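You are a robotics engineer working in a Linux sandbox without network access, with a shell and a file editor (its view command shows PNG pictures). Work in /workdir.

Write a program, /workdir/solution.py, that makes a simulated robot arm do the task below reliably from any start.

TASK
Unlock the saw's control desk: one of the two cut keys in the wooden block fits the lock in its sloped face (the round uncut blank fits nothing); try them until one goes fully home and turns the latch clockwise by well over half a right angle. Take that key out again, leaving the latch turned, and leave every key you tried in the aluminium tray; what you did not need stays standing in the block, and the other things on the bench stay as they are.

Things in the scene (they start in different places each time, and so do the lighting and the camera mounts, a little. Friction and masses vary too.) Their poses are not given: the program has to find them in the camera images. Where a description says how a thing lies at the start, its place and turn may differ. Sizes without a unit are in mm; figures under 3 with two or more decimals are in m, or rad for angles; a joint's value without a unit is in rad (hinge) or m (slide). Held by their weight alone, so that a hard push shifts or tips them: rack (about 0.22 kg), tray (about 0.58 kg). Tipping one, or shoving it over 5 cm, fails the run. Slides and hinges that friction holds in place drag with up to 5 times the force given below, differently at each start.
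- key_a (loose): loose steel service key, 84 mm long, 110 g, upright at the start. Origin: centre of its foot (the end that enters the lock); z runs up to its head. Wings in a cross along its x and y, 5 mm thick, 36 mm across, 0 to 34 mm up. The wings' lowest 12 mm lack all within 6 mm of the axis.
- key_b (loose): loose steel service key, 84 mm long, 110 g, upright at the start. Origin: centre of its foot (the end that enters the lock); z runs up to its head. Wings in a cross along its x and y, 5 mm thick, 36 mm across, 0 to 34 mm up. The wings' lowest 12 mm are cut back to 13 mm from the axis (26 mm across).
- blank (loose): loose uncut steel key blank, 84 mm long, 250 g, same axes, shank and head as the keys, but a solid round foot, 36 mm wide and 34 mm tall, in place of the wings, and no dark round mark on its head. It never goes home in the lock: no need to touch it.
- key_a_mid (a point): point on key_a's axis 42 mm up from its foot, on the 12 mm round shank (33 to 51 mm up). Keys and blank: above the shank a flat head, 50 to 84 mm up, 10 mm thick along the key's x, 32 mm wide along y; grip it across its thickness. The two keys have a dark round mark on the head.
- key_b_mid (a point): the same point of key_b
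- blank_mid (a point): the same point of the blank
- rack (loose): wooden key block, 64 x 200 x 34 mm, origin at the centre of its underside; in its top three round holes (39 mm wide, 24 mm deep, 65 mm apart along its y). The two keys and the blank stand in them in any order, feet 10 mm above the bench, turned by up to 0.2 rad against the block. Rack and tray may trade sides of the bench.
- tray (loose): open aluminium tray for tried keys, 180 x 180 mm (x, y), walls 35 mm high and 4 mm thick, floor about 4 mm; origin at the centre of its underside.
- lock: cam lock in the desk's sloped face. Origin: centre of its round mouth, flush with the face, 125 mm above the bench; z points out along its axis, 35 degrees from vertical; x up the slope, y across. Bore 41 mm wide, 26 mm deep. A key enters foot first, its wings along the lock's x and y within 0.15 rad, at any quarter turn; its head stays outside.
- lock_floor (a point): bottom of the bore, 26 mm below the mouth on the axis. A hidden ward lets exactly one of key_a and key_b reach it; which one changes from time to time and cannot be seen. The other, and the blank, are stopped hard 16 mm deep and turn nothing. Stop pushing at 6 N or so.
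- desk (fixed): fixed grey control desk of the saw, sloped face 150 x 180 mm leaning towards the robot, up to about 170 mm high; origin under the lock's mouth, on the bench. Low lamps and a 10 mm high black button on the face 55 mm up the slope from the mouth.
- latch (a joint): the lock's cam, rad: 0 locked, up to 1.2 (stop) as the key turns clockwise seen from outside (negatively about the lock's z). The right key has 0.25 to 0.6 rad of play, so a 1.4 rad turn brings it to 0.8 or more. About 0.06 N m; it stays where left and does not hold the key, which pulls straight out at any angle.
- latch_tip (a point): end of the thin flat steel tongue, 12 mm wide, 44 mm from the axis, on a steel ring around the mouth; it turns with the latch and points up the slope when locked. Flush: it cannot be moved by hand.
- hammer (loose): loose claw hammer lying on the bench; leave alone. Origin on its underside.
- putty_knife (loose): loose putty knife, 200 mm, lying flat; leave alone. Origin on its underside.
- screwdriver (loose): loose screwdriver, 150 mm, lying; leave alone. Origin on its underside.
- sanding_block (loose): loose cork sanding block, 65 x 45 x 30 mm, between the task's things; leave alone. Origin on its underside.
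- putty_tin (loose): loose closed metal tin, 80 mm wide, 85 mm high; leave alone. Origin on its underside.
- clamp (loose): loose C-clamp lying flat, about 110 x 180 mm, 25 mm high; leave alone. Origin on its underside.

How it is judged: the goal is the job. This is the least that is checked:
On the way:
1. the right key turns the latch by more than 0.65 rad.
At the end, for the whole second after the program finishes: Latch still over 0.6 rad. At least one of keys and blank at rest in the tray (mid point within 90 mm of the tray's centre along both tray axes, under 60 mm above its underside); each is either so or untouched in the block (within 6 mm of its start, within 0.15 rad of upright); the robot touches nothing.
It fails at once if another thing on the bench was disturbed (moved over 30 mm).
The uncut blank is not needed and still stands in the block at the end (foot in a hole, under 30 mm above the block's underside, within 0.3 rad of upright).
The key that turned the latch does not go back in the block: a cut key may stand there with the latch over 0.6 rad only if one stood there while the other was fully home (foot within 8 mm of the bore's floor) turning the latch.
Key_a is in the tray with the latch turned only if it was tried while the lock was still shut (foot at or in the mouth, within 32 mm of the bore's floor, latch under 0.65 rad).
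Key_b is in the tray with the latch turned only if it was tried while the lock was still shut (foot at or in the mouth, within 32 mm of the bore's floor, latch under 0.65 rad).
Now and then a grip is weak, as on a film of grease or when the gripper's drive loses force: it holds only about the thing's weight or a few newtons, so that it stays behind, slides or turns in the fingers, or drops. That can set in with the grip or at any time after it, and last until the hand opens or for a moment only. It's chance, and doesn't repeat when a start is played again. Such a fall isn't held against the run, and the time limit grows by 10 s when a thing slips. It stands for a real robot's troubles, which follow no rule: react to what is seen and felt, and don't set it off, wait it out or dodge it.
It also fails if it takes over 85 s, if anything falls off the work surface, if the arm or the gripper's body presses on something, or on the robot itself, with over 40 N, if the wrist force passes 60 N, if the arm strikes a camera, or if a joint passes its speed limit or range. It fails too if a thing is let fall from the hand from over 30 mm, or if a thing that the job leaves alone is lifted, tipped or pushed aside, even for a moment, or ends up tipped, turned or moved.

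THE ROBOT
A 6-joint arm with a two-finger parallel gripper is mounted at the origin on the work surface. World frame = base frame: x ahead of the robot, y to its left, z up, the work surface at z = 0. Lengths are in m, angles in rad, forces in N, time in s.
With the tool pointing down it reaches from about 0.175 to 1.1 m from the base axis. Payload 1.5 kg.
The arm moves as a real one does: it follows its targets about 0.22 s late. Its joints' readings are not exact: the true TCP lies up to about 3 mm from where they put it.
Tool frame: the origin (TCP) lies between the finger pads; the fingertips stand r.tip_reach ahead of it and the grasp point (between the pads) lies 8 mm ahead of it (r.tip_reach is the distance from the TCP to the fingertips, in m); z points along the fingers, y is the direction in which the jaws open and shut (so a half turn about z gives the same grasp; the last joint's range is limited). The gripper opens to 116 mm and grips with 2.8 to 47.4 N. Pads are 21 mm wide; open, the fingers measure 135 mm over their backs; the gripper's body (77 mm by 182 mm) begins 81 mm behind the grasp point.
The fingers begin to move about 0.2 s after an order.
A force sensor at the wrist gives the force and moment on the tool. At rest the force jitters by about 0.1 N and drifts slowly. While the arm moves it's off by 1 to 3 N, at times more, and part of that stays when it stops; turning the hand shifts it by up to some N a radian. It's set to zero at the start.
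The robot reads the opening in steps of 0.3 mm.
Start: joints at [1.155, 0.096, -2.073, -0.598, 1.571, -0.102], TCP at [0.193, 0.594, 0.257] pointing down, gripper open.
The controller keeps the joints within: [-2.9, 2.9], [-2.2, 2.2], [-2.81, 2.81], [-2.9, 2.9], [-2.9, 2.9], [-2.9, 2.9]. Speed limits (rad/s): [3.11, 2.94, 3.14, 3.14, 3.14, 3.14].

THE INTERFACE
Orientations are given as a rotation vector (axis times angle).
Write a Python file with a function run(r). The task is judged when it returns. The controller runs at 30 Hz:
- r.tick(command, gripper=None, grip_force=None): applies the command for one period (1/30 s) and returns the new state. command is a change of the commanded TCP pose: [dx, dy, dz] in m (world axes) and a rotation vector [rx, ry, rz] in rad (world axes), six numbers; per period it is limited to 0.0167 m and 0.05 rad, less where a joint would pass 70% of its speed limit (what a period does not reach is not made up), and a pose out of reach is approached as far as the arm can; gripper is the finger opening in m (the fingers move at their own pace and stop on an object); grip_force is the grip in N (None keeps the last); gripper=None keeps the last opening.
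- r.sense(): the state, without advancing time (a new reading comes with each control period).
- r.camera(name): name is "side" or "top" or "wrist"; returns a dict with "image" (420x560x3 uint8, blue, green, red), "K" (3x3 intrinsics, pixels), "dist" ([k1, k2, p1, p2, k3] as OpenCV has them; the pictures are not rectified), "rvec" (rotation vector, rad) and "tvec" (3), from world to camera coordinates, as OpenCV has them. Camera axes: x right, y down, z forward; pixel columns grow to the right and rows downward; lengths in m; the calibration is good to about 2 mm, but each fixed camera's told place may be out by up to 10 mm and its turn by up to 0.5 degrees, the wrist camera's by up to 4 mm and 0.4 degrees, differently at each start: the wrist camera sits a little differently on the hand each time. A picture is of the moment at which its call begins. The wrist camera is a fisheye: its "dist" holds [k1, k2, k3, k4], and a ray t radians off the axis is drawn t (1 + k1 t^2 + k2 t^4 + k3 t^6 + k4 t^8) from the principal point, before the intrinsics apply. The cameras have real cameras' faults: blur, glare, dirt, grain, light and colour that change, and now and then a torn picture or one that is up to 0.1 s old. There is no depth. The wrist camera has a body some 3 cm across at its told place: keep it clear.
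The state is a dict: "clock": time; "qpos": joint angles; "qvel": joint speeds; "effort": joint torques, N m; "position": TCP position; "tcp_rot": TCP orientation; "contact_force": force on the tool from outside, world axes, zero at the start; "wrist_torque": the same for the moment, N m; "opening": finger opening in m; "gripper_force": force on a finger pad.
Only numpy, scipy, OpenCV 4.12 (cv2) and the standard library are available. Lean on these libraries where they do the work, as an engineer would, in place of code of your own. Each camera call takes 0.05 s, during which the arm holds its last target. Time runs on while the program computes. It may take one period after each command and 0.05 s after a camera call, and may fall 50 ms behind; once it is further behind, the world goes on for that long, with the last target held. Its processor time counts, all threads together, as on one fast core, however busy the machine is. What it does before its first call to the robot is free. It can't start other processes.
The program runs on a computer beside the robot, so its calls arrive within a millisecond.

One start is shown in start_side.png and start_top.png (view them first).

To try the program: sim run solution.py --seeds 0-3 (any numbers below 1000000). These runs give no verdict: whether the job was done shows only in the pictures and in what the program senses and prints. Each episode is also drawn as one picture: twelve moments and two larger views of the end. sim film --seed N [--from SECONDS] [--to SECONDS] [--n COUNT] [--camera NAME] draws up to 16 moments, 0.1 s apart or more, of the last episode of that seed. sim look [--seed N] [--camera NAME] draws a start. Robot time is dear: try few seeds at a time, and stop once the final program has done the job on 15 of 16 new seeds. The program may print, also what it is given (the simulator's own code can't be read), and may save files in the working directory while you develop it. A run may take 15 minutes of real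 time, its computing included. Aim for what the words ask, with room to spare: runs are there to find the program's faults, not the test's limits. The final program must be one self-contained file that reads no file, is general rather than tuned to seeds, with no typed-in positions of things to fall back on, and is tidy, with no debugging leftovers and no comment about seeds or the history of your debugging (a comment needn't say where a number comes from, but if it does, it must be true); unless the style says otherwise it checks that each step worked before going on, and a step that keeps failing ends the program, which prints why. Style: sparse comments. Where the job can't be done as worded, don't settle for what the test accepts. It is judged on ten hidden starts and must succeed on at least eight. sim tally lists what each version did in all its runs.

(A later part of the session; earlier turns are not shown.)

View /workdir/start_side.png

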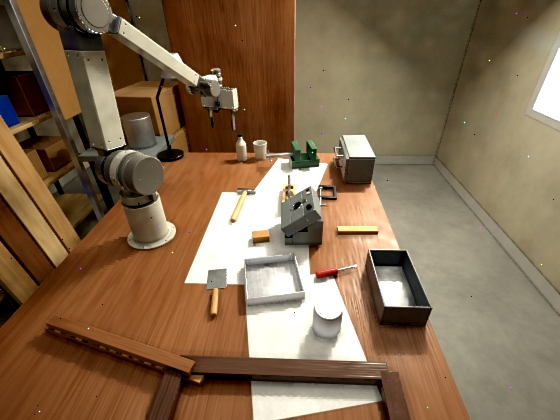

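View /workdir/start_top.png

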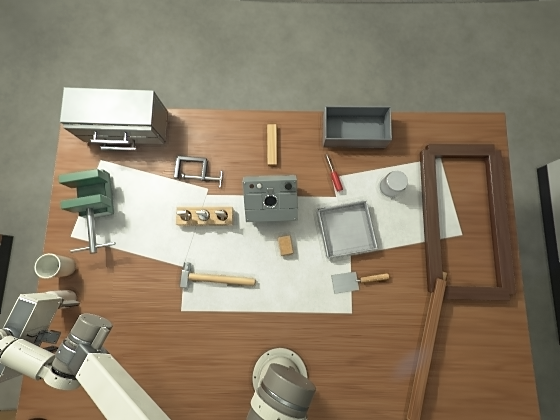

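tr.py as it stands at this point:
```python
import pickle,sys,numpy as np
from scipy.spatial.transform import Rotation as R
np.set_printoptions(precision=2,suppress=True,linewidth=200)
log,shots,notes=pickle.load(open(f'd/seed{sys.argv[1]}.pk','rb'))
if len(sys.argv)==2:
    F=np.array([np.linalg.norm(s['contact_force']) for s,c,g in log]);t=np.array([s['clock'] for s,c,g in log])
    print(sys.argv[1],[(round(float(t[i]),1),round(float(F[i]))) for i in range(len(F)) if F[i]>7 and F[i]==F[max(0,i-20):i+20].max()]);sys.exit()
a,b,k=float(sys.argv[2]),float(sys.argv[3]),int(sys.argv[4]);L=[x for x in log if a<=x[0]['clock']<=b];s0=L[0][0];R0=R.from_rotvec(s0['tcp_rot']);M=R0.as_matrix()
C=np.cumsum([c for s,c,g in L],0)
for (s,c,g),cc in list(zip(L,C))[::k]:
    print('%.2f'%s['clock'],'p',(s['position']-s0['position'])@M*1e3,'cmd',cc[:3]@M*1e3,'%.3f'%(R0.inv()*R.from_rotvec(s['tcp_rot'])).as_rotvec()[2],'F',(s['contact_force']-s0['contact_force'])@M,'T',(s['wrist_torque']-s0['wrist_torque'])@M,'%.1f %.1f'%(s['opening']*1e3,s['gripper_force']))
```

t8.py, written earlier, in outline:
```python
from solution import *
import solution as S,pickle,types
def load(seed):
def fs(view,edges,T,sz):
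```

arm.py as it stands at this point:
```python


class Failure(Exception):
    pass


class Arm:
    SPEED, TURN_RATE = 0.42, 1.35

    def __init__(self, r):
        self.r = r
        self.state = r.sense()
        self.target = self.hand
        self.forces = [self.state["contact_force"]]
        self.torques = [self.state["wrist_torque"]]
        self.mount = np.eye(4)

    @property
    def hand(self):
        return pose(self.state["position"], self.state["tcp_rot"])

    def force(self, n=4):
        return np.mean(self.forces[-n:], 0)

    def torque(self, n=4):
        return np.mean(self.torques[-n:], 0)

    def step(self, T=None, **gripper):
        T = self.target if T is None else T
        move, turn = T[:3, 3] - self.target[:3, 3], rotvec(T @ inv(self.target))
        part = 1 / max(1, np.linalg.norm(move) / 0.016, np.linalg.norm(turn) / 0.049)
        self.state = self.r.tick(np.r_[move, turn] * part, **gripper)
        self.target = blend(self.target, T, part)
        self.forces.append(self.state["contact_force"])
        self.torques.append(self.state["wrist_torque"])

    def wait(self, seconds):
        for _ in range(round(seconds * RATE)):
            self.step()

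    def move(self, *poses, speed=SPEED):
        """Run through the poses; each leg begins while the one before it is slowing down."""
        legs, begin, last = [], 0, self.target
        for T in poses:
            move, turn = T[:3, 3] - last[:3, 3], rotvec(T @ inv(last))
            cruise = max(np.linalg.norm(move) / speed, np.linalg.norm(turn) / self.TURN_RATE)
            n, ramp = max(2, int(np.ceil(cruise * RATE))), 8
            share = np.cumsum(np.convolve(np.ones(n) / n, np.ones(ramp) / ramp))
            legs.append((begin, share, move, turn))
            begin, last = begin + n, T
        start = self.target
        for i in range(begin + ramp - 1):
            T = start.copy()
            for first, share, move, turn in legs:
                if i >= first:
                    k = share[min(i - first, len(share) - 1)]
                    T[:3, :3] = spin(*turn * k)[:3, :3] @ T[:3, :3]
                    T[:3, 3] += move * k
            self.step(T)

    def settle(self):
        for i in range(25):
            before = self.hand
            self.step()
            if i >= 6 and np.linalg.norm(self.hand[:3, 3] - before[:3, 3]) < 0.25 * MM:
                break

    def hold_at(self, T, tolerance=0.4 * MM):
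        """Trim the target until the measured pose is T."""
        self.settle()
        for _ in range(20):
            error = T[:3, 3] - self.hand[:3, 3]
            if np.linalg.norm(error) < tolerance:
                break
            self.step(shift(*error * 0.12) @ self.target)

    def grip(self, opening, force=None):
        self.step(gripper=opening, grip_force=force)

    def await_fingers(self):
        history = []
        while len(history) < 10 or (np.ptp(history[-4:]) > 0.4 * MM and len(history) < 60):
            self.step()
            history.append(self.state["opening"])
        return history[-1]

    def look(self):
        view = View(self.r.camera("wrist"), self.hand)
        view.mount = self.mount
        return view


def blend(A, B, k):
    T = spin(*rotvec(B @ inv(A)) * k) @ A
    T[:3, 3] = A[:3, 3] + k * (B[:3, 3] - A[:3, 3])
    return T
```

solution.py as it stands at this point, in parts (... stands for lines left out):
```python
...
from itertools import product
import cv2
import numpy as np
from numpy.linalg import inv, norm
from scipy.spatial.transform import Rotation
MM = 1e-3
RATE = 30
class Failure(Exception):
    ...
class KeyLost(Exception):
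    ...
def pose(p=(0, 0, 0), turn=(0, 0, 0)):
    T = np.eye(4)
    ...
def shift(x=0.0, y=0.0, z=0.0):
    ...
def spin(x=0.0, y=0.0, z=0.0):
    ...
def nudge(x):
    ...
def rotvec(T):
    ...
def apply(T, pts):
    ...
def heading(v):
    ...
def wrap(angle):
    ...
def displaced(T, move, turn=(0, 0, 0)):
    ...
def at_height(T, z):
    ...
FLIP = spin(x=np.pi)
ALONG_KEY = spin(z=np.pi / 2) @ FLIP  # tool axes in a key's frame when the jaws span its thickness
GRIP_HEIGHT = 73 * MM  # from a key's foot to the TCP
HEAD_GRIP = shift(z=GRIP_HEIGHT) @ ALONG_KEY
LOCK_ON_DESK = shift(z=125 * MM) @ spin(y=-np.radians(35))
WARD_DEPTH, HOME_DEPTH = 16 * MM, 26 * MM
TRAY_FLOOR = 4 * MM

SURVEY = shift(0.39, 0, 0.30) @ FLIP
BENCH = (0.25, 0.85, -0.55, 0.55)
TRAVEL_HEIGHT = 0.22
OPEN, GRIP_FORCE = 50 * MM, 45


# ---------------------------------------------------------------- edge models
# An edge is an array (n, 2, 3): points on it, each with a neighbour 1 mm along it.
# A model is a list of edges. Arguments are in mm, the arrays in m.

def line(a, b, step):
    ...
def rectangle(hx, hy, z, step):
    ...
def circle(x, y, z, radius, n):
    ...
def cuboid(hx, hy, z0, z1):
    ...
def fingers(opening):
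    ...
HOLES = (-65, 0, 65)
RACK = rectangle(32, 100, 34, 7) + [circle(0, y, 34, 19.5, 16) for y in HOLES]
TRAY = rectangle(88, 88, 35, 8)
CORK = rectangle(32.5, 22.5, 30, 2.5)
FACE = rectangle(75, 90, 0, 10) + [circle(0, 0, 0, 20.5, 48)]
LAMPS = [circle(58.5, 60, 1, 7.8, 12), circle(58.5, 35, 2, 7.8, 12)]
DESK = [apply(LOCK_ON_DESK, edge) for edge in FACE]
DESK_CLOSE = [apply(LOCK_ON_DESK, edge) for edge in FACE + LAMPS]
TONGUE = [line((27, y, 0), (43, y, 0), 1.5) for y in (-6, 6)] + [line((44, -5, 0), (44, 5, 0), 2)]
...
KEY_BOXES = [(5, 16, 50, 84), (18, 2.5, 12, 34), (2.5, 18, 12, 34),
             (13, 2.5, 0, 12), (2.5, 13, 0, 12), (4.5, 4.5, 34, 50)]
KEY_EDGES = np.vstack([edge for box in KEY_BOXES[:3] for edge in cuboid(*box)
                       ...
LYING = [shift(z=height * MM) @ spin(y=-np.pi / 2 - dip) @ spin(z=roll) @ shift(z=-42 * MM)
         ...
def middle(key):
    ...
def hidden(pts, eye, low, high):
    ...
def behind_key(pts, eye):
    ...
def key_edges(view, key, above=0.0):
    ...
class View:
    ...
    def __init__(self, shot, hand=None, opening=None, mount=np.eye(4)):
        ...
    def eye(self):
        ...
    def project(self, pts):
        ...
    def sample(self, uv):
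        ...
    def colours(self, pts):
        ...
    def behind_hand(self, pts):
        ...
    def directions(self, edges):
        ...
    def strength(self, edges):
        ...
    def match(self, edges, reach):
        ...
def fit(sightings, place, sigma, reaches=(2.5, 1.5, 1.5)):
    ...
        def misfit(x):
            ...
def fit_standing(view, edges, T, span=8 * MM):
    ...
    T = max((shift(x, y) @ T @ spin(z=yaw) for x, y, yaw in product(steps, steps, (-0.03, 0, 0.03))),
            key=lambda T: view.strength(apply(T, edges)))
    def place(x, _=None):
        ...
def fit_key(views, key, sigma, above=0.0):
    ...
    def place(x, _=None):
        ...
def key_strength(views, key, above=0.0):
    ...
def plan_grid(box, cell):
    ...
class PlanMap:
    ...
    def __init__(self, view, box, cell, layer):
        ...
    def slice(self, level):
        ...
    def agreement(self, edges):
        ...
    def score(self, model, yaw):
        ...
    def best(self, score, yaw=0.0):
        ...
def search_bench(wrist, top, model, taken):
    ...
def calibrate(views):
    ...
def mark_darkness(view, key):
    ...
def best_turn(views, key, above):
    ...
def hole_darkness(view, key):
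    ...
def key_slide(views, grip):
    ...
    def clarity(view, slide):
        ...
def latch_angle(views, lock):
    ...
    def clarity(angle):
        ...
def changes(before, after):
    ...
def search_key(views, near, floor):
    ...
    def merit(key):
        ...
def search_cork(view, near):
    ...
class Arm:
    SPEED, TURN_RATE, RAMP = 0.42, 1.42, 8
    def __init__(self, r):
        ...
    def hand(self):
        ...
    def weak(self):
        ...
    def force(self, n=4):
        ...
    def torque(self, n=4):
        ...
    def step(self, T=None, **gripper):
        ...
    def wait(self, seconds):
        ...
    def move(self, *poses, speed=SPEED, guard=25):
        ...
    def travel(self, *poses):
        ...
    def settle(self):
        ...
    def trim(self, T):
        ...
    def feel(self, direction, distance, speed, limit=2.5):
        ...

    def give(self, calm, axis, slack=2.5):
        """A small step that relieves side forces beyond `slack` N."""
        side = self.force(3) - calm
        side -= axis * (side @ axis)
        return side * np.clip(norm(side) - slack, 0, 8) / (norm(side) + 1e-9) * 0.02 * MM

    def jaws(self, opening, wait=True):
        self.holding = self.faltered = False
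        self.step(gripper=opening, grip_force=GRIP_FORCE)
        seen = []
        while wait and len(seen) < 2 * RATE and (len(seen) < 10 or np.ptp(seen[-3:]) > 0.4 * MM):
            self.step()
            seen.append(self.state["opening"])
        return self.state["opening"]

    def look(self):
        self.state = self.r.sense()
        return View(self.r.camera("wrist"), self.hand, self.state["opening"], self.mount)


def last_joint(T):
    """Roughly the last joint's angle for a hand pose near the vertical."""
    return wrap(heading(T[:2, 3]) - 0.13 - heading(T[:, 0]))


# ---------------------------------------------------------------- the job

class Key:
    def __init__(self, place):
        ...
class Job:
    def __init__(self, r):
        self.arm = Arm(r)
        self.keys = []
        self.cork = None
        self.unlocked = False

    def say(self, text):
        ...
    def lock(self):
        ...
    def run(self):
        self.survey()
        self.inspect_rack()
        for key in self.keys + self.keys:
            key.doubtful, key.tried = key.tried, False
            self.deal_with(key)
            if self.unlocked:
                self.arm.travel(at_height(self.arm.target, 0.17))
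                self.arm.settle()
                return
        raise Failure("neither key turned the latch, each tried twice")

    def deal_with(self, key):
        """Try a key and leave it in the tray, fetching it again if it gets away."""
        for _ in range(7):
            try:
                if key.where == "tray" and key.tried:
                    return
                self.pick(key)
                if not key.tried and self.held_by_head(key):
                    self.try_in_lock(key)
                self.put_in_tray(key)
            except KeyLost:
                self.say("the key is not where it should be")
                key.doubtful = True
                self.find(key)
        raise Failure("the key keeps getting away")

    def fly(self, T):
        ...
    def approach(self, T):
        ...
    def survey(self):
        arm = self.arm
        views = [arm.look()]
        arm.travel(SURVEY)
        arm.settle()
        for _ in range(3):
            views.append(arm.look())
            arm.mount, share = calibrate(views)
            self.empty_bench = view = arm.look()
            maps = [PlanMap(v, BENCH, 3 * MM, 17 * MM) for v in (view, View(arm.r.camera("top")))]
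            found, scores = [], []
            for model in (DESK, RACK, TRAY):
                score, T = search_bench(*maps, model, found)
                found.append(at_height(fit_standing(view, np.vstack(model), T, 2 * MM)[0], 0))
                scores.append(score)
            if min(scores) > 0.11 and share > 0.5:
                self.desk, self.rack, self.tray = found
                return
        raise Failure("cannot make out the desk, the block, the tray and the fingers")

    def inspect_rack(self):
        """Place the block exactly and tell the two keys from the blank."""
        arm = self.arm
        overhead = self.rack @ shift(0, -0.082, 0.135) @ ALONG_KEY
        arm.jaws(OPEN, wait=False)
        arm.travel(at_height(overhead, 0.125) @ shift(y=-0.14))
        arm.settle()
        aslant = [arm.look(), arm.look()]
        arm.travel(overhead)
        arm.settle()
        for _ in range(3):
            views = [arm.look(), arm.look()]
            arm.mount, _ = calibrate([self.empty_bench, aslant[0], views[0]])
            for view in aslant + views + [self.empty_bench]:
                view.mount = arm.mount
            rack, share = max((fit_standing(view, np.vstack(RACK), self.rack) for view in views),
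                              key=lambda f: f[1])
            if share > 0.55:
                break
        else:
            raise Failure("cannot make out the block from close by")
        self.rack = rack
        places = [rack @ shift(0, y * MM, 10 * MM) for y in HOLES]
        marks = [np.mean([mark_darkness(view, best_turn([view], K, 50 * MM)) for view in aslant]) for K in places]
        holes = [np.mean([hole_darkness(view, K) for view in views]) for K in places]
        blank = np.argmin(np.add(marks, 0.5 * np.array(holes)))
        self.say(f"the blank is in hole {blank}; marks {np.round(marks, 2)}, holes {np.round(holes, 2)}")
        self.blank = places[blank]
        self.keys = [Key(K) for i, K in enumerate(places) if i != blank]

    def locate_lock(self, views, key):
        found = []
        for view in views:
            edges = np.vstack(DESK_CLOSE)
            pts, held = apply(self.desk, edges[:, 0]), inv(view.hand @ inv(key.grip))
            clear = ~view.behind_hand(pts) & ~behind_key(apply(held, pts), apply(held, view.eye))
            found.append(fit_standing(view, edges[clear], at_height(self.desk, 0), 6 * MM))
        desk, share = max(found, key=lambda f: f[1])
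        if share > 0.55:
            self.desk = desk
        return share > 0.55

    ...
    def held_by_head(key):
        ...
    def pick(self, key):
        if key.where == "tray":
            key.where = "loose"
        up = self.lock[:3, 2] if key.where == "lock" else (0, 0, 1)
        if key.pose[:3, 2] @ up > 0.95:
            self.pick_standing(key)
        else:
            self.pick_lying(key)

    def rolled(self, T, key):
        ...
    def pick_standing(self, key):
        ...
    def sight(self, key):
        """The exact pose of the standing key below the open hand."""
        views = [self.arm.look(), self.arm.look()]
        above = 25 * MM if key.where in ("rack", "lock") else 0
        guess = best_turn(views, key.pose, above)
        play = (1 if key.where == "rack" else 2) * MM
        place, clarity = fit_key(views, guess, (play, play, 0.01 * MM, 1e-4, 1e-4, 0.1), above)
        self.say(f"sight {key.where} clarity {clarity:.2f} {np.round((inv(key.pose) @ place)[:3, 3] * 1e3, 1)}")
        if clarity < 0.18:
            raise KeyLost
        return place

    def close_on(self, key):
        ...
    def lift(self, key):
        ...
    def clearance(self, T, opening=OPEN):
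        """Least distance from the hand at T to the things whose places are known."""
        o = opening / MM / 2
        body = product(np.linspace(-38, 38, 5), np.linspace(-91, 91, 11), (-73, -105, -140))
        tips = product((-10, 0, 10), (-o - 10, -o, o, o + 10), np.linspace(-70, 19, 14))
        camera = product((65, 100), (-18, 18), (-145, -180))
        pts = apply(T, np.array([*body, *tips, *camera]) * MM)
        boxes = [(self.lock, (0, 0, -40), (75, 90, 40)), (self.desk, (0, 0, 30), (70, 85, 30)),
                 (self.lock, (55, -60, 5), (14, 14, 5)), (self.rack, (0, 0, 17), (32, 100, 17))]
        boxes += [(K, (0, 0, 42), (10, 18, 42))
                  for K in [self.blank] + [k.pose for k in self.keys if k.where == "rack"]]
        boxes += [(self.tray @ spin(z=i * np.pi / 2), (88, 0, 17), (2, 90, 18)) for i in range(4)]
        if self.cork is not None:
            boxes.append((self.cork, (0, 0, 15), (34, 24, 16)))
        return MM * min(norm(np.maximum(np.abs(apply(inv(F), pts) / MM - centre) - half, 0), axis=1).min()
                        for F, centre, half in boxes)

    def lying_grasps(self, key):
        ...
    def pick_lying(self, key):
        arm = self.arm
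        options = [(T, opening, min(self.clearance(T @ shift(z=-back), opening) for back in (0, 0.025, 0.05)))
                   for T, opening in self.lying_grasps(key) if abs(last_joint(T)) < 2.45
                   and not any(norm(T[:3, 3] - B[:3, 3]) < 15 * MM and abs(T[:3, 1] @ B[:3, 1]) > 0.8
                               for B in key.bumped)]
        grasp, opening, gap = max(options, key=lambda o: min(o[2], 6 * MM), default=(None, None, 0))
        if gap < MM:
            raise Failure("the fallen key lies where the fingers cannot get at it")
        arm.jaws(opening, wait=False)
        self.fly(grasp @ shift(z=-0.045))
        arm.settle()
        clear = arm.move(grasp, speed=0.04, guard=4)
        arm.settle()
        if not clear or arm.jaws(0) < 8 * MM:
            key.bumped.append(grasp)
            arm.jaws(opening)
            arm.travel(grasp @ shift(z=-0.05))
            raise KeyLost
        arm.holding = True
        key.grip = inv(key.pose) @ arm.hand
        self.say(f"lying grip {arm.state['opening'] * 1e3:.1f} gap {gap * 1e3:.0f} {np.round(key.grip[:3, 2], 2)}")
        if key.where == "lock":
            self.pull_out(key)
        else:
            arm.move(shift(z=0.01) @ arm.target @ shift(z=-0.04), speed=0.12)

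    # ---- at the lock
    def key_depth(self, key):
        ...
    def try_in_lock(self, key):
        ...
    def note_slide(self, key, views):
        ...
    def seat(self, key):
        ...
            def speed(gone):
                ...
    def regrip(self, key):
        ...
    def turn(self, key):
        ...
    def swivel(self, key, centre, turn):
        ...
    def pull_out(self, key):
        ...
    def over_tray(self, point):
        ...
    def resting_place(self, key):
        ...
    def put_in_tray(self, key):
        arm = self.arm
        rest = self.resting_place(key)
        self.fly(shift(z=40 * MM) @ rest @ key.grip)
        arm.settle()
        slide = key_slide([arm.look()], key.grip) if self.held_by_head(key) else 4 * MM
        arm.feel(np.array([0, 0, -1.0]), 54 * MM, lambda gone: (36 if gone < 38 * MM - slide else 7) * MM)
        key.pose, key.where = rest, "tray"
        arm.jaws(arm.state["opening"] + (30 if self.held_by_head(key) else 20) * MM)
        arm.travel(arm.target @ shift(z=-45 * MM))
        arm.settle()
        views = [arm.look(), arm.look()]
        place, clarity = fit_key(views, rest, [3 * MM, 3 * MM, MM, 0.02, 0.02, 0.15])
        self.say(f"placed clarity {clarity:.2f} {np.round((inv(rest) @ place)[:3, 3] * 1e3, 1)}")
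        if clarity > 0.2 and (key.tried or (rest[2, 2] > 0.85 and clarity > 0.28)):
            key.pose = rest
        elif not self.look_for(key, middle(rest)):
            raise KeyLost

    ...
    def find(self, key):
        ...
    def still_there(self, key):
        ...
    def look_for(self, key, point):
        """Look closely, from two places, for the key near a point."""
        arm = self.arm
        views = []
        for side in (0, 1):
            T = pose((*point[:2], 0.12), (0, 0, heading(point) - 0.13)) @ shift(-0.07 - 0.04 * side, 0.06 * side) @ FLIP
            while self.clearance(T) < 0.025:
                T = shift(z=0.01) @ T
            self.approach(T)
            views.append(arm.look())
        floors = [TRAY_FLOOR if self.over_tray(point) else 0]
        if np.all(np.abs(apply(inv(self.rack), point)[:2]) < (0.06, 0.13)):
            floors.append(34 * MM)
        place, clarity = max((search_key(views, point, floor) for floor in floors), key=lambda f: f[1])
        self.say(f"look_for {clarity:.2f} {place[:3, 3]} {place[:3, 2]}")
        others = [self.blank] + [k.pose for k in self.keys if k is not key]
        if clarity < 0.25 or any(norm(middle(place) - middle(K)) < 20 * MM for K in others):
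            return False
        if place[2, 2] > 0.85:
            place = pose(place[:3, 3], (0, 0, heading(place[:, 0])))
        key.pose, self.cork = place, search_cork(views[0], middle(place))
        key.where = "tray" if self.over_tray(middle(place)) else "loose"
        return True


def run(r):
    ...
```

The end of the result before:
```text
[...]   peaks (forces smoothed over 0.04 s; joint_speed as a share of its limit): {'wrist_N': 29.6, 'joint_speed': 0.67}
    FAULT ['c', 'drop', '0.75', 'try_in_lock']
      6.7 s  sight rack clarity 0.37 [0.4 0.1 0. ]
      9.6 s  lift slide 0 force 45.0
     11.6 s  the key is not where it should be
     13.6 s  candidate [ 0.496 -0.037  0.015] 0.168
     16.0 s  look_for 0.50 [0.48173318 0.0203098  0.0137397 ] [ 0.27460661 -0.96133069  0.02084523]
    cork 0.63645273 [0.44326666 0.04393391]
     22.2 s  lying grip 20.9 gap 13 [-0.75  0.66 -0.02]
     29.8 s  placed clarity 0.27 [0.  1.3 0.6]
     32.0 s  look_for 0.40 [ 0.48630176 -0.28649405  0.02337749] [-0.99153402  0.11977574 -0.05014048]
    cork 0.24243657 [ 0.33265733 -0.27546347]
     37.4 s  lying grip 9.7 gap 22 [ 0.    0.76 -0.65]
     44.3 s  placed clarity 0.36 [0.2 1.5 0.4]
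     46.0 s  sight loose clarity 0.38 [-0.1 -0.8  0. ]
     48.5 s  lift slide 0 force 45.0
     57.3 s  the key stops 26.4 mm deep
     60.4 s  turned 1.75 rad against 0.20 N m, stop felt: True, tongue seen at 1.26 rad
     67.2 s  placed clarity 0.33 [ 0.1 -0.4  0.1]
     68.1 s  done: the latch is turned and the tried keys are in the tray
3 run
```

```bash
cd /workdir; python3 tr.py 11; python3 tr.py 13; cat > t15.py <<'E'
from t8 import *
log,V,T,(desk,_,_)=load(4);print(desk[:3,3]*1e3)
g=np.stack(np.meshgrid(np.arange(0,-150,-.3),np.arange(110,-110,-.3),[0],indexing='ij'),-1)[:,:,0]*MM
ims=[]
for v in (V[12],V[13]):
  im=v.colours(apply(desk,g)).astype(np.uint8)
  for x in (50,60,70): cv2.line(im,(0,int(x/.3)),(90,int(x/.3)),(0,0,255))
  for y in (-80,-70,70,80): cv2.line(im,(int((110-y)/.3),260),(int((110-y)/.3),300),(0,0,255))
  ims.append(im)
cv2.imwrite('m1.png',np.hstack(ims))
E
python3 t15.py
```

View /workdir/m1.png

```text
11 [(36.4, 25), (41.9, 10), (58.9, 8), (70.3, 9)]
13 [(22.1, 32), (43.1, 11), (58.1, 8), (59.5, 9), (60.8, 9), (65.2, 9)]
[652.5 -46.9   0. ]
```

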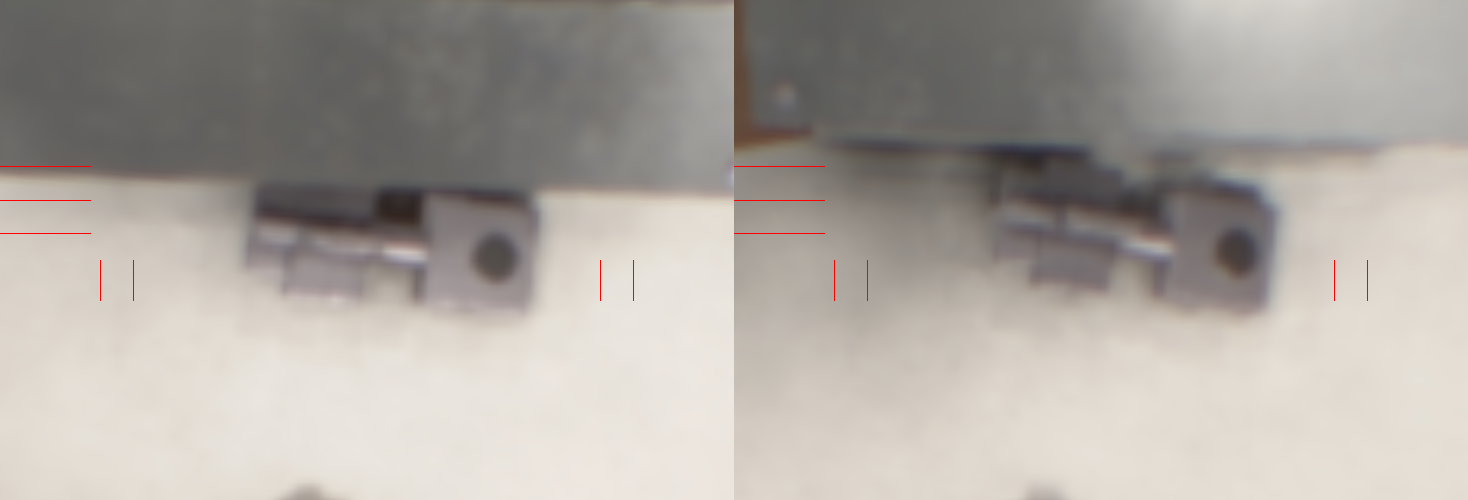

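```bash
cd /workdir; cat > e10.py <<'E'
exec(open('ed.py').read())
import re
rep("(self.desk, (0, 0, 30), (70, 85, 30))","(self.desk, (12, 0, 30), (58, 86, 30))")
rep("def jaws(self, opening, wait=True):","def jaws(self, opening, force=GRIP_FORCE, wait=True):")
rep("grip_force=GRIP_FORCE)","grip_force=force)")
rep("if not clear or arm.jaws(0) < 8 * MM:","if not clear or arm.jaws(0, GENTLE_FORCE) < 8 * MM:")
rep("OPEN, GRIP_FORCE = 50 * MM, 45","OPEN = 50 * MM\nGRIP_FORCE, GENTLE_FORCE = 45, 14")
rep('''            arm.move(shift(z=0.01) @ arm.target @ shift(z=-0.04), speed=0.12)
''','''            arm.move(shift(z=0.01) @ arm.target @ shift(z=-0.04), speed=0.12)
        arm.step(gripper=0, grip_force=GRIP_FORCE)
''')
rep('''                key.doubtful = True
                self.find(key)''','''                self.find(key)''')
rep('''        up = self.lock[:3, 2] if''','''        key.doubtful |= key.where == "lock"
        up = self.lock[:3, 2] if''')
rep('''                self.arm.travel(at_height(self.arm.target, 0.17))
                self.arm.settle()
''','')
rep('''        if clarity > 0.2 and (key.tried or (rest[2, 2] > 0.85 and clarity > 0.28)):
            key.pose = rest
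        elif not self.look_for(key, middle(rest)):
            raise KeyLost
''','''        if clarity > (0.2 if key.tried else 0.33):
            key.pose = rest if rest[2, 2] > 0.95 else place
        elif not self.look_for(key, middle(rest)):
            raise KeyLost
''')
s=s.replace("place[2, 2] > 0.85","place[2, 2] > 0.95")
between("    def inspect_rack","    def locate_lock",'''    def inspect_rack(self):
        """Place the block exactly, and tell the keys from the blank by their marks and their open holes."""
        arm = self.arm
        arm.jaws(OPEN, wait=False)
        for aside in (0.14, 0.11, 0.16):
            overhead = self.rack @ shift(0, -0.082, 0.135) @ ALONG_KEY
            aslant = arm.look_from(at_height(overhead, 0.125) @ shift(y=-aside))
            above = arm.look_from(overhead)
            arm.mount, _ = calibrate([self.first_look, aslant[0], above[0]])
            for view in aslant + above + [self.first_look]:
                view.mount = arm.mount
            rack, share = max((fit_standing(view, np.vstack(RACK), self.rack) for view in above),
                              key=lambda f: f[1])
            places = [rack @ shift(0, y * MM, 10 * MM) for y in HOLES]
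            cut = [np.mean([mark_darkness(view, best_turn([view], K, 50 * MM)) for view in aslant])
                   + np.mean([hole_darkness(view, K) for view in above]) / 2 for K in places]
            blank, runner_up, _ = np.argsort(cut)
            if share > 0.55 and cut[runner_up] - cut[blank] > 0.1:
                self.rack, self.blank = rack, places[blank]
                self.keys = [Key(K) for i, K in enumerate(places) if i != blank]
                self.say(f"the blank stands in hole {blank + 1} from the robot's right")
                return
        raise Failure("cannot tell the keys in the block from the blank")

''')
s=s.replace("empty_bench","first_look")
rep('''self.state["opening"], self.mount)
''','''self.state["opening"], self.mount)

    def look_twice(self):
        """Two pictures, since either may be torn or stale."""
        return [self.look(), self.look()]

    def look_from(self, T):
        self.travel(T)
        self.settle()
        return self.look_twice()
''')
s=s.replace("[arm.look(), arm.look()]","arm.look_twice()").replace("[self.arm.look(), self.arm.look()]","self.arm.look_twice()")
rep('''        self.keys = []
''','''        self.first_look = None
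        self.desk = self.rack = self.tray = self.blank = self.cork = None
        self.keys = []
''')
rep("        self.cork = None\n        self.unlocked","        self.unlocked")
s=re.sub(r'\n *self\.say\(f"(sight|lift slide|candidate|look_for|still there|lying grip|placed clarity)[^\n]*','',s)
s=re.sub(r"\n *print\('cork'[^\n]*",'',s)
rep('''        key.where = "tray" if self.over_tray(middle(place)) else "loose"
''','''        key.where = "tray" if self.over_tray(middle(place)) else "loose"
        self.say("found the key " + ("in the tray" if key.where == "tray" else "on the bench"))
''')
save()
E
python3 e10.py; sed -n '/^class Key:/,$p' solution.py; awk 'length>120' solution.py
```

```text
class Key:
    def __init__(self, place):
        self.pose = place  # how it last stood or lay
        self.where = "rack"  # and where: rack, lock, tray or loose
        self.grip = None  # the hand's pose in the key's frame
        self.bumped = []  # hand poses at which reaching for it met an obstacle
        self.tried = False
        self.doubtful = False  # its seat in the fingers is too uncertain to judge it by depth alone


class Job:
    def __init__(self, r):
        self.arm = Arm(r)
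        self.first_look = None
        self.desk = self.rack = self.tray = self.blank = self.cork = None
        self.keys = []
        self.unlocked = False

    def say(self, text):
        print(f"{self.arm.state['clock']:5.1f} s  {text}")

    @property
    def lock(self):
        return self.desk @ LOCK_ON_DESK

    def run(self):
        self.survey()
        self.inspect_rack()
        for key in self.keys + self.keys:
            key.doubtful, key.tried = key.tried, False
            self.deal_with(key)
            if self.unlocked:
                return
        raise Failure("neither key turned the latch, each tried twice")

    def deal_with(self, key):
        """Try a key and leave it in the tray, fetching it again if it gets away."""
        for _ in range(7):
            try:
                if key.where == "tray" and key.tried:
                    return
                self.pick(key)
                if not key.tried and self.held_by_head(key):
                    self.try_in_lock(key)
                self.put_in_tray(key)
            except KeyLost:
                self.say("the key is not where it should be")
                self.find(key)
        raise Failure("the key keeps getting away")

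    def fly(self, T):
        """Go to T over the things on the bench, turning the way the last joint can."""
        arm = self.arm
        path = [at_height(P, max(P[2, 3], TRAVEL_HEIGHT)) for P in (arm.target, T)]
        if abs(last_joint(path[0]) - last_joint(path[1])) > 2.2:
            middle = (path[0][:3, 3] + path[1][:3, 3]) / 2
            yaw = heading(middle) - (last_joint(path[0]) + last_joint(path[1])) / 2
            path.insert(1, pose(middle, (0, 0, yaw)) @ FLIP)
        arm.travel(*path, T)

    def approach(self, T):
        near = norm(T[:3, 3] - self.arm.target[:3, 3]) < 0.11 and norm(rotvec(T @ inv(self.arm.target))) < 1
        (self.arm.travel if near else self.fly)(T)
        self.arm.settle()

    # ---- looking

    def survey(self):
        arm = self.arm
        views = [arm.look()]
        arm.travel(SURVEY)
        arm.settle()
        for _ in range(3):
            views.append(arm.look())
            arm.mount, share = calibrate(views)
            self.first_look = view = arm.look()
            maps = [PlanMap(v, BENCH, 3 * MM, 17 * MM) for v in (view, View(arm.r.camera("top")))]
            found, scores = [], []
            for model in (DESK, RACK, TRAY):
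                score, T = search_bench(*maps, model, found)
                found.append(at_height(fit_standing(view, np.vstack(model), T, 2 * MM)[0], 0))
                scores.append(score)
            if min(scores) > 0.11 and share > 0.5:
                self.desk, self.rack, self.tray = found
                return
        raise Failure("cannot make out the desk, the block, the tray and the fingers")

    def inspect_rack(self):
        """Place the block exactly, and tell the keys from the blank by their marks and their open holes."""
        arm = self.arm
        arm.jaws(OPEN, wait=False)
        for aside in (0.14, 0.11, 0.16):
            overhead = self.rack @ shift(0, -0.082, 0.135) @ ALONG_KEY
            aslant = arm.look_from(at_height(overhead, 0.125) @ shift(y=-aside))
            above = arm.look_from(overhead)
            arm.mount, _ = calibrate([self.first_look, aslant[0], above[0]])
            for view in aslant + above + [self.first_look]:
                view.mount = arm.mount
            rack, share = max((fit_standing(view, np.vstack(RACK), self.rack) for view in above),
                              key=lambda f: f[1])
            places = [rack @ shift(0, y * MM, 10 * MM) for y in HOLES]
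            cut = [np.mean([mark_darkness(view, best_turn([view], K, 50 * MM)) for view in aslant])
                   + np.mean([hole_darkness(view, K) for view in above]) / 2 for K in places]
            blank, runner_up, _ = np.argsort(cut)
            if share > 0.55 and cut[runner_up] - cut[blank] > 0.1:
                self.rack, self.blank = rack, places[blank]
                self.keys = [Key(K) for i, K in enumerate(places) if i != blank]
                self.say(f"the blank stands in hole {blank + 1} from the robot's right")
                return
        raise Failure("cannot tell the keys in the block from the blank")

    def locate_lock(self, views, key):
        found = []
        for view in views:
            edges = np.vstack(DESK_CLOSE)
            pts, held = apply(self.desk, edges[:, 0]), inv(view.hand @ inv(key.grip))
            clear = ~view.behind_hand(pts) & ~behind_key(apply(held, pts), apply(held, view.eye))
            found.append(fit_standing(view, edges[clear], at_height(self.desk, 0), 6 * MM))
        desk, share = max(found, key=lambda f: f[1])
        if share > 0.55:
            self.desk = desk
        return share > 0.55

    # ---- picking up

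    @staticmethod
    def held_by_head(key):
        return key.grip[2, 2] < -0.97 and abs(key.grip[0, 1]) > 0.97

    def pick(self, key):
        if key.where == "tray":
            key.where = "loose"
        key.doubtful |= key.where == "lock"
        up = self.lock[:3, 2] if key.where == "lock" else (0, 0, 1)
        if key.pose[:3, 2] @ up > 0.95:
            self.pick_standing(key)
        else:
            self.pick_lying(key)

    def rolled(self, T, key):
        """T turned about its z as far as the key is turned in the lock."""
        across = (inv(self.lock) @ key)[:3, :2]
        return T @ spin(z=heading(across[:2, 0] + [across[1, 1], -across[0, 1]]))

    def pick_standing(self, key):
        arm = self.arm
        if key.where != "lock" and abs(last_joint(key.pose @ HEAD_GRIP) + 1.2) > 1.65:
            key.pose = key.pose @ spin(z=np.pi)
        hover = key.pose @ shift(z=45 * MM) @ HEAD_GRIP
        arm.jaws(OPEN, wait=False)
        self.approach(hover)
        grasp = self.sight(key) @ HEAD_GRIP
        if abs(last_joint(grasp)) > 2.75:
            grasp = grasp @ spin(z=-np.sign(last_joint(grasp)) * (abs(last_joint(grasp)) - 2.75))
        if not arm.move(grasp, speed=0.1, guard=8):
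            arm.travel(hover)
            raise KeyLost
        arm.trim(grasp)
        key.pose = grasp @ inv(HEAD_GRIP)
        self.close_on(key)
        if key.where == "lock":
            self.pull_out(key)
        else:
            self.lift(key)

    def sight(self, key):
        """The exact pose of the standing key below the open hand."""
        views = self.arm.look_twice()
        above = 25 * MM if key.where in ("rack", "lock") else 0
        guess = best_turn(views, key.pose, above)
        play = (1 if key.where == "rack" else 2) * MM
        place, clarity = fit_key(views, guess, (play, play, 0.01 * MM, 1e-4, 1e-4, 0.1), above)
        if clarity < 0.18:
            raise KeyLost
        return place

    def close_on(self, key):
        """Shut the fingers on the head of the key that stands at key.pose."""
        arm = self.arm
        if not 8 * MM < arm.jaws(0) < 13 * MM:
            arm.jaws(OPEN)
            arm.travel(arm.target @ shift(z=-45 * MM))
            key.where = "loose"
            raise KeyLost
        arm.holding = True
        key.grip = HEAD_GRIP @ shift(*(inv(arm.hand) @ key.pose @ HEAD_GRIP)[:3, 3] * [-1, 0, -1])

    def lift(self, key):
        """Lift a standing key; if it slides in the fingers, set it back and grip it afresh."""
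        arm = self.arm
        grasp = arm.target
        for _ in range(3):
            arm.move(shift(z=18 * MM) @ grasp, speed=0.06)
            arm.wait(0.15)
            slide = key_slide(arm.look_twice(), key.grip)
            if not slide and not arm.faltered:
                arm.move(shift(z=36 * MM) @ grasp, speed=0.09)
                return
            self.say("the grip is not holding; gripping the key afresh")
            arm.move(shift(z=min(slide, 18 * MM) + 2 * MM) @ grasp, speed=0.04, guard=4)
            arm.jaws(40 * MM)
            arm.move(grasp, speed=0.08, guard=8)
            arm.settle()
            key.pose = self.sight(key)
            grasp = key.pose @ HEAD_GRIP
            arm.move(grasp)
            arm.trim(grasp)
            self.close_on(key)
        raise Failure("the key keeps sliding out of the fingers")

    def clearance(self, T, opening=OPEN):
        """Least distance from the hand at T to the things whose places are known."""
        o = opening / MM / 2
        body = product(np.linspace(-38, 38, 5), np.linspace(-91, 91, 11), (-73, -105, -140))
        tips = product((-10, 0, 10), (-o - 10, -o, o, o + 10), np.linspace(-70, 19, 14))
        camera = product((65, 100), (-18, 18), (-145, -180))
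        pts = apply(T, np.array([*body, *tips, *camera]) * MM)
        boxes = [(self.lock, (0, 0, -40), (75, 90, 40)), (self.desk, (12, 0, 30), (58, 86, 30)),
                 (self.lock, (55, -60, 5), (14, 14, 5)), (self.rack, (0, 0, 17), (32, 100, 17))]
        boxes += [(K, (0, 0, 42), (10, 18, 42))
                  for K in [self.blank] + [k.pose for k in self.keys if k.where == "rack"]]
        boxes += [(self.tray @ spin(z=i * np.pi / 2), (88, 0, 17), (2, 90, 18)) for i in range(4)]
        if self.cork is not None:
            boxes.append((self.cork, (0, 0, 15), (34, 24, 16)))
        return MM * min(norm(np.maximum(np.abs(apply(inv(F), pts) / MM - centre) - half, 0), axis=1).min()
                        for F, centre, half in boxes)

    def lying_grasps(self, key):
        """Hand poses and openings for a fallen key, best first.

        A key that is yet to be tried is best taken aslant by its head, so that it can be stood up.
        """
        floor = TRAY_FLOOR if self.over_tray(key.pose[:3, 3]) else 0
        dip = -np.arcsin(key.pose[2, 2])
        ways = [] if key.tried else [(68, lean + dip, False) for lean in (0.7, 0.55, 0.9, 0.4)]
        ways += [(66, 0, False), (20, 0, False)] + [(42, lean, True) for lean in (0, 0.35, -0.35, 0.7, -0.7)]
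        ways += [(66, 0.4, False), (20, -0.4, False), (66, 0.8, False), (20, -0.8, False)]
        for (along, lean, endwise), half_turn in product(ways, (0, np.pi)):
            point = apply(key.pose, np.array([0, 0, along * MM]))
            point[2] = max(point[2] - 3 * MM, floor + 11 * MM * (np.cos(lean) + abs(np.sin(lean))) + 3 * MM)
            over = pose(point, (0, 0, heading(-key.pose[:, 2]) + endwise * np.pi / 2))
            yield over @ spin(y=-lean) @ FLIP @ spin(z=half_turn) @ shift(z=-8 * MM), (100 if endwise else 46) * MM

    def pick_lying(self, key):
        arm = self.arm
        options = [(T, opening, min(self.clearance(T @ shift(z=-back), opening) for back in (0, 0.025, 0.05)))
                   for T, opening in self.lying_grasps(key) if abs(last_joint(T)) < 2.45
                   and not any(norm(T[:3, 3] - B[:3, 3]) < 15 * MM and abs(T[:3, 1] @ B[:3, 1]) > 0.8
                               for B in key.bumped)]
        grasp, opening, gap = max(options, key=lambda o: min(o[2], 6 * MM), default=(None, None, 0))
        if gap < MM:
            raise Failure("the fallen key lies where the fingers cannot get at it")
        arm.jaws(opening, wait=False)
        self.fly(grasp @ shift(z=-0.045))
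        arm.settle()
        clear = arm.move(grasp, speed=0.04, guard=4)
        arm.settle()
        if not clear or arm.jaws(0, GENTLE_FORCE) < 8 * MM:
            key.bumped.append(grasp)
            arm.jaws(opening)
            arm.travel(grasp @ shift(z=-0.05))
            raise KeyLost
        arm.holding = True
        key.grip = inv(key.pose) @ arm.hand
        if key.where == "lock":
            self.pull_out(key)
        else:
            arm.move(shift(z=0.01) @ arm.target @ shift(z=-0.04), speed=0.12)
        arm.step(gripper=0, grip_force=GRIP_FORCE)

    # ---- at the lock

    def key_depth(self, key):
        return -(inv(self.lock) @ self.arm.hand @ inv(key.grip))[2, 3]

    def try_in_lock(self, key):
        arm = self.arm
        ready = self.lock @ shift(z=36 * MM) @ HEAD_GRIP
        self.fly(ready @ shift(z=-0.012))
        arm.travel(ready)
        arm.settle()
        for _ in range(4):
            views = arm.look_twice()
            if self.locate_lock(views, key):
                break
        else:
            raise Failure("cannot make out the lock")
        self.note_slide(key, views)
        key.pose, key.where = self.lock, "lock"
        depth, firm = self.seat(key)
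        self.say(f"the key stops {depth / MM:.1f} mm deep")
        key.pose = self.lock @ shift(z=-(HOME_DEPTH if depth > 20 * MM else WARD_DEPTH))
        warded = firm and abs(depth - WARD_DEPTH) < 3 * MM and not (arm.faltered or key.doubtful)
        if arm.weak or not firm or (depth > 14 * MM and key.grip[2, 3] > GRIP_HEIGHT + 8 * MM):
            self.regrip(key)
        if not warded:
            self.unlocked = self.turn(key)
        key.tried = True
        self.pull_out(key)

    def note_slide(self, key, views):
        slide = key_slide(views, key.grip)
        if slide:
            self.say(f"the key slid {slide / MM:.0f} mm in the fingers")
            key.grip, key.doubtful = shift(z=slide) @ key.grip, True
        return slide

    def seat(self, key):
        """Feel the key into the bore, trying around the mouth if it catches on the rim.

        Returns how deep it went and whether it met a firm stop.
        """
        arm = self.arm
        out, depth, walls = self.lock[:3, 2], -MM, False
        for dx, dy in np.array([(0, 0), (0, 3), (0, -3), (3, 0), (-3, 0), (0, 6), (0, -6), (0, 10), (0, -10)]) * MM:
            start = self.lock @ shift(dx, dy, 3 * MM - depth) @ key.grip
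            calm = arm.force()
            arm.move(start, speed=0.1 if dx == dy == 0 else 0.02, guard=5)
            if dx == dy == 0:
                arm.trim(start)
            else:
                arm.settle()
            push = arm.force() - calm
            walls |= norm(push - out * (push @ out)) > max(3.5, 1.5 * (push @ out))
            begin = self.key_depth(key)

            def speed(gone):
                ahead = np.array([0, WARD_DEPTH, HOME_DEPTH, depth]) - begin - gone
                return 5 * MM if np.any(np.abs(ahead - 0.2 * MM) < 2 * MM) or ahead[2] < 0 else 15 * MM

            gone, firm = arm.feel(-out, HOME_DEPTH + 4 * MM - begin, speed)
            depth = self.key_depth(key) if gone is None else begin + gone
            if depth < 14 * MM and key.grip[2, 3] < GRIP_HEIGHT + 4 * MM:
                depth += self.note_slide(key, arm.look_twice())
            if depth > 14 * MM or walls:
                return depth, firm
            self.say(f"the key catches {depth / MM:.1f} mm deep")
            depth = self.key_depth(key)
            arm.move(shift(*out * 3 * MM) @ arm.target)
        raise Failure("the key does not enter the lock")

    def regrip(self, key):
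        """Grip the seated key afresh, opening only so far that the fingers still cradle its head."""
        arm = self.arm
        self.say("gripping the key afresh")
        grasp = key.pose @ HEAD_GRIP
        arm.jaws(17 * MM)
        arm.move(grasp, speed=0.05, guard=8)
        arm.trim(grasp)
        self.close_on(key)

    def turn(self, key):
        """Turn the seated key to the latch's stop. True if the latch turned, False if the key turns nothing."""
        arm = self.arm
        axis = -self.lock[:3, 2]
        for _ in range(3):
            centre = start = (arm.target @ inv(key.grip))[:3, 3]
            calm, rest = arm.force(), arm.torque()
            angle, drags, stopped, pried = 0.0, [], False, False
            while angle < 1.95 and not (stopped or pried):
                rate = min(0.004 * (len(drags) + 1), 0.035 if angle < 1.4 else 0.014)
                angle += rate
                give = arm.give(calm, axis, 3.0)
                if (calm - arm.force(3)) @ axis > 4:
                    give = give - axis * 0.1 * MM
                if norm(centre + give - start) > 3.5 * MM:
                    give = np.zeros(3)
                arm.step(pose(centre + give, axis * rate) @ shift(*-centre) @ arm.target)
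                centre = centre + give
                drags.append((rest - arm.torque(2)) @ axis)
                drag = np.median(drags[-20:])
                stopped = angle > 1.4 and drags[-1] > max(drag, 0) + 0.15
                pried = arm.state["opening"] > 13 * MM or drags[-1] > 0.9
            back = min(angle, 0.35 if pried else 0.08)
            self.swivel(key, centre, -axis * back)
            latch, clarity = latch_angle(arm.look_twice(), self.lock)
            self.say(f"turned {angle:.2f} rad against {drag:.2f} N m, stop felt: {stopped}, "
                     f"tongue seen at {latch:.2f} rad")
            signs = sum([stopped, drag > 0.045, latch > 0.9])
            if (angle > 1.45 and signs >= 2) or (latch > 0.9 and clarity > 0.33):
                return True
            self.swivel(key, centre, -axis * (angle - back))
            if not (pried or stopped):
                return False
            self.regrip(key)
        raise Failure("the latch does not turn far enough")

    def swivel(self, key, centre, turn):
        self.arm.move(pose(centre, turn) @ shift(*-centre) @ self.arm.target)
        self.arm.settle()
        key.pose = self.rolled(pose(key.pose[:3, 3], rotvec(self.lock)), self.arm.hand @ inv(key.grip))

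    def pull_out(self, key):
        arm = self.arm
        axis, calm = key.pose[:3, 2], arm.force()
        for i in range(24):
            arm.step(shift(*axis * min(0.3 * (i + 1), 1.6) * MM + arm.give(calm, axis)) @ arm.target)
            if norm(arm.force(2) - calm) > 35:
                raise Failure("the key is stuck in the lock")
        arm.travel(shift(*axis * 30 * MM) @ arm.target)

    # ---- at the tray

    def over_tray(self, point):
        return np.abs(apply(inv(self.tray), point)[:2]).max() < 86 * MM

    def resting_place(self, key):
        """Where the held key is to go: upright if the grip allows it, and otherwise lying as it lay."""
        others = [middle(k.pose) for k in self.keys if k is not key and k.where == "tray"]
        spots = [self.tray @ shift(0, y, TRAY_FLOOR) for y in (-0.035, 0.035)]
        spot = max(spots, key=lambda T: min([norm(T[:3, 3] - p) for p in others], default=-norm(T[:2, 3])))
        if self.held_by_head(key):
            return min((spot @ spin(z=yaw) for yaw in (0, -np.pi / 2)),
                       key=lambda K: norm(rotvec(K @ key.grip @ inv(self.arm.target))))
        yaws = np.arange(0, 2 * np.pi, np.pi / 12)
        if not key.tried and key.grip[2, 2] < -0.35 and self.arm.state["opening"] < 45 * MM:
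            rests = [spot @ spin(z=yaw) for yaw in yaws]
        else:
            lying = shift(*[0, 0, 15 * MM] - middle(key.pose)) @ key.pose
            across = heading(spot[:, 0]) - heading(lying[:, 2])
            rests = [shift(*spot[:3, 3]) @ spin(z=across + yaw) @ lying for yaw in (0, np.pi)]
        return min(rests, key=lambda K: abs(last_joint(K @ key.grip))
                   - 100 * min(self.clearance(K @ key.grip), 0.02))

    def put_in_tray(self, key):
        arm = self.arm
        rest = self.resting_place(key)
        self.fly(shift(z=40 * MM) @ rest @ key.grip)
        arm.settle()
        slide = key_slide([arm.look()], key.grip) if self.held_by_head(key) else 4 * MM
        arm.feel(np.array([0, 0, -1.0]), 54 * MM, lambda gone: (36 if gone < 38 * MM - slide else 7) * MM)
        key.pose, key.where = rest, "tray"
        arm.jaws(arm.state["opening"] + (30 if self.held_by_head(key) else 20) * MM)
        arm.travel(arm.target @ shift(z=-45 * MM))
        arm.settle()
        views = arm.look_twice()
        place, clarity = fit_key(views, rest, [3 * MM, 3 * MM, MM, 0.02, 0.02, 0.15])
        if clarity > (0.2 if key.tried else 0.33):
            key.pose = rest if rest[2, 2] > 0.95 else place
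        elif not self.look_for(key, middle(rest)):
            raise KeyLost

    # ---- a lost key

    def find(self, key):
        """Find out where a key has got to."""
        arm = self.arm
        lost_at = arm.hand[:3, 3]
        arm.jaws(OPEN, wait=False)
        seated = key.where in ("rack", "lock")
        near_seat = norm((lost_at - middle(key.pose))[:2]) < 0.08
        if seated and near_seat and self.still_there(key):
            return
        if not seated and key.bumped and near_seat and self.look_for(key, middle(key.pose)):
            return
        self.approach(SURVEY)
        change, grid = changes(self.first_look, arm.look())
        change[norm((grid - lost_at)[..., :2], axis=-1) > 0.3] = 0
        expected = [k.pose for k in self.keys if k is not key and k.where == "tray"] + [self.lock]
        expected += [self.rack @ shift(y=y * MM) for y in HOLES]
        eye, muted = self.first_look.eye, np.zeros(change.shape, bool)
        for T, up in product(expected, (0, 0.03, 0.06, 0.09)):
            p = T[:3, 3] + T[:3, 2] * up
            muted |= norm(grid - eye - (p - eye) * (eye[2] - 15 * MM) / (eye[2] - p[2]), axis=-1) < 28 * MM
        heat = cv2.GaussianBlur(np.where(muted, change / 2, change), (0, 0), 6)
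        for _ in range(3):
            point = grid[np.unravel_index(heat.argmax(), heat.shape)]
            if heat.max() < 0.035:
                break
            if self.look_for(key, point):
                return
            heat[norm(grid - point, axis=-1) < 0.06] = 0
        if not (seated and not near_seat and self.still_there(key)):
            raise Failure("cannot find the fallen key")

    def still_there(self, key):
        """Whether the key stayed behind in the block or the lock, where it may lean."""
        arm = self.arm
        if key.where == "rack":
            base, above = key.pose, 25 * MM
            guesses = [base @ spin(z=yaw) for yaw in np.arange(-0.2, 0.21, 0.1)]
        else:
            base, above = self.rolled(self.lock @ shift(z=-WARD_DEPTH), key.pose), 26 * MM
            on_rim = self.lock @ shift(x=-20.5 * MM)
            guesses = [self.rolled(on_rim @ spin(y=-lean) @ shift(18 * MM, 0, -inside * MM), key.pose)
                       for lean, inside in product(np.arange(0, 0.85, 0.06), range(11, 27, 3))]
        self.approach(base @ shift(z=45 * MM) @ HEAD_GRIP)
        views = arm.look_twice()
        guess = max(guesses, key=lambda K: key_strength(views, K, above))
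        place, clarity = fit_key(views, guess, (MM, MM, 0.5 * MM, 0.04, 0.04, 0.1), above)
        if clarity > 0.22 and key.where == "lock":
            key.pose = place
        return clarity > 0.22

    def look_for(self, key, point):
        """Look closely, from two places, for the key near a point."""
        arm = self.arm
        views = []
        for side in (0, 1):
            T = pose((*point[:2], 0.12), (0, 0, heading(point) - 0.13)) @ shift(-0.07 - 0.04 * side, 0.06 * side) @ FLIP
            while self.clearance(T) < 0.025:
                T = shift(z=0.01) @ T
            self.approach(T)
            views.append(arm.look())
        floors = [TRAY_FLOOR if self.over_tray(point) else 0]
        if np.all(np.abs(apply(inv(self.rack), point)[:2]) < (0.06, 0.13)):
            floors.append(34 * MM)
        place, clarity = max((search_key(views, point, floor) for floor in floors), key=lambda f: f[1])
        others = [self.blank] + [k.pose for k in self.keys if k is not key]
        if clarity < 0.25 or any(norm(middle(place) - middle(K)) < 20 * MM for K in others):
            return False
        if place[2, 2] > 0.95:
            place = pose(place[:3, 3], (0, 0, heading(place[:, 0])))
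        key.pose, self.cork = place, search_cork(views[0], middle(place))
        key.where = "tray" if self.over_tray(middle(place)) else "loose"
        self.say("found the key " + ("in the tray" if key.where == "tray" else "on the bench"))
        return True


def run(r):
    job = Job(r)
    try:
        job.run()
        job.say("done: the latch is turned and the tried keys are in the tray")
    except Failure as why:
        job.say(f"stopped: {why}")
```

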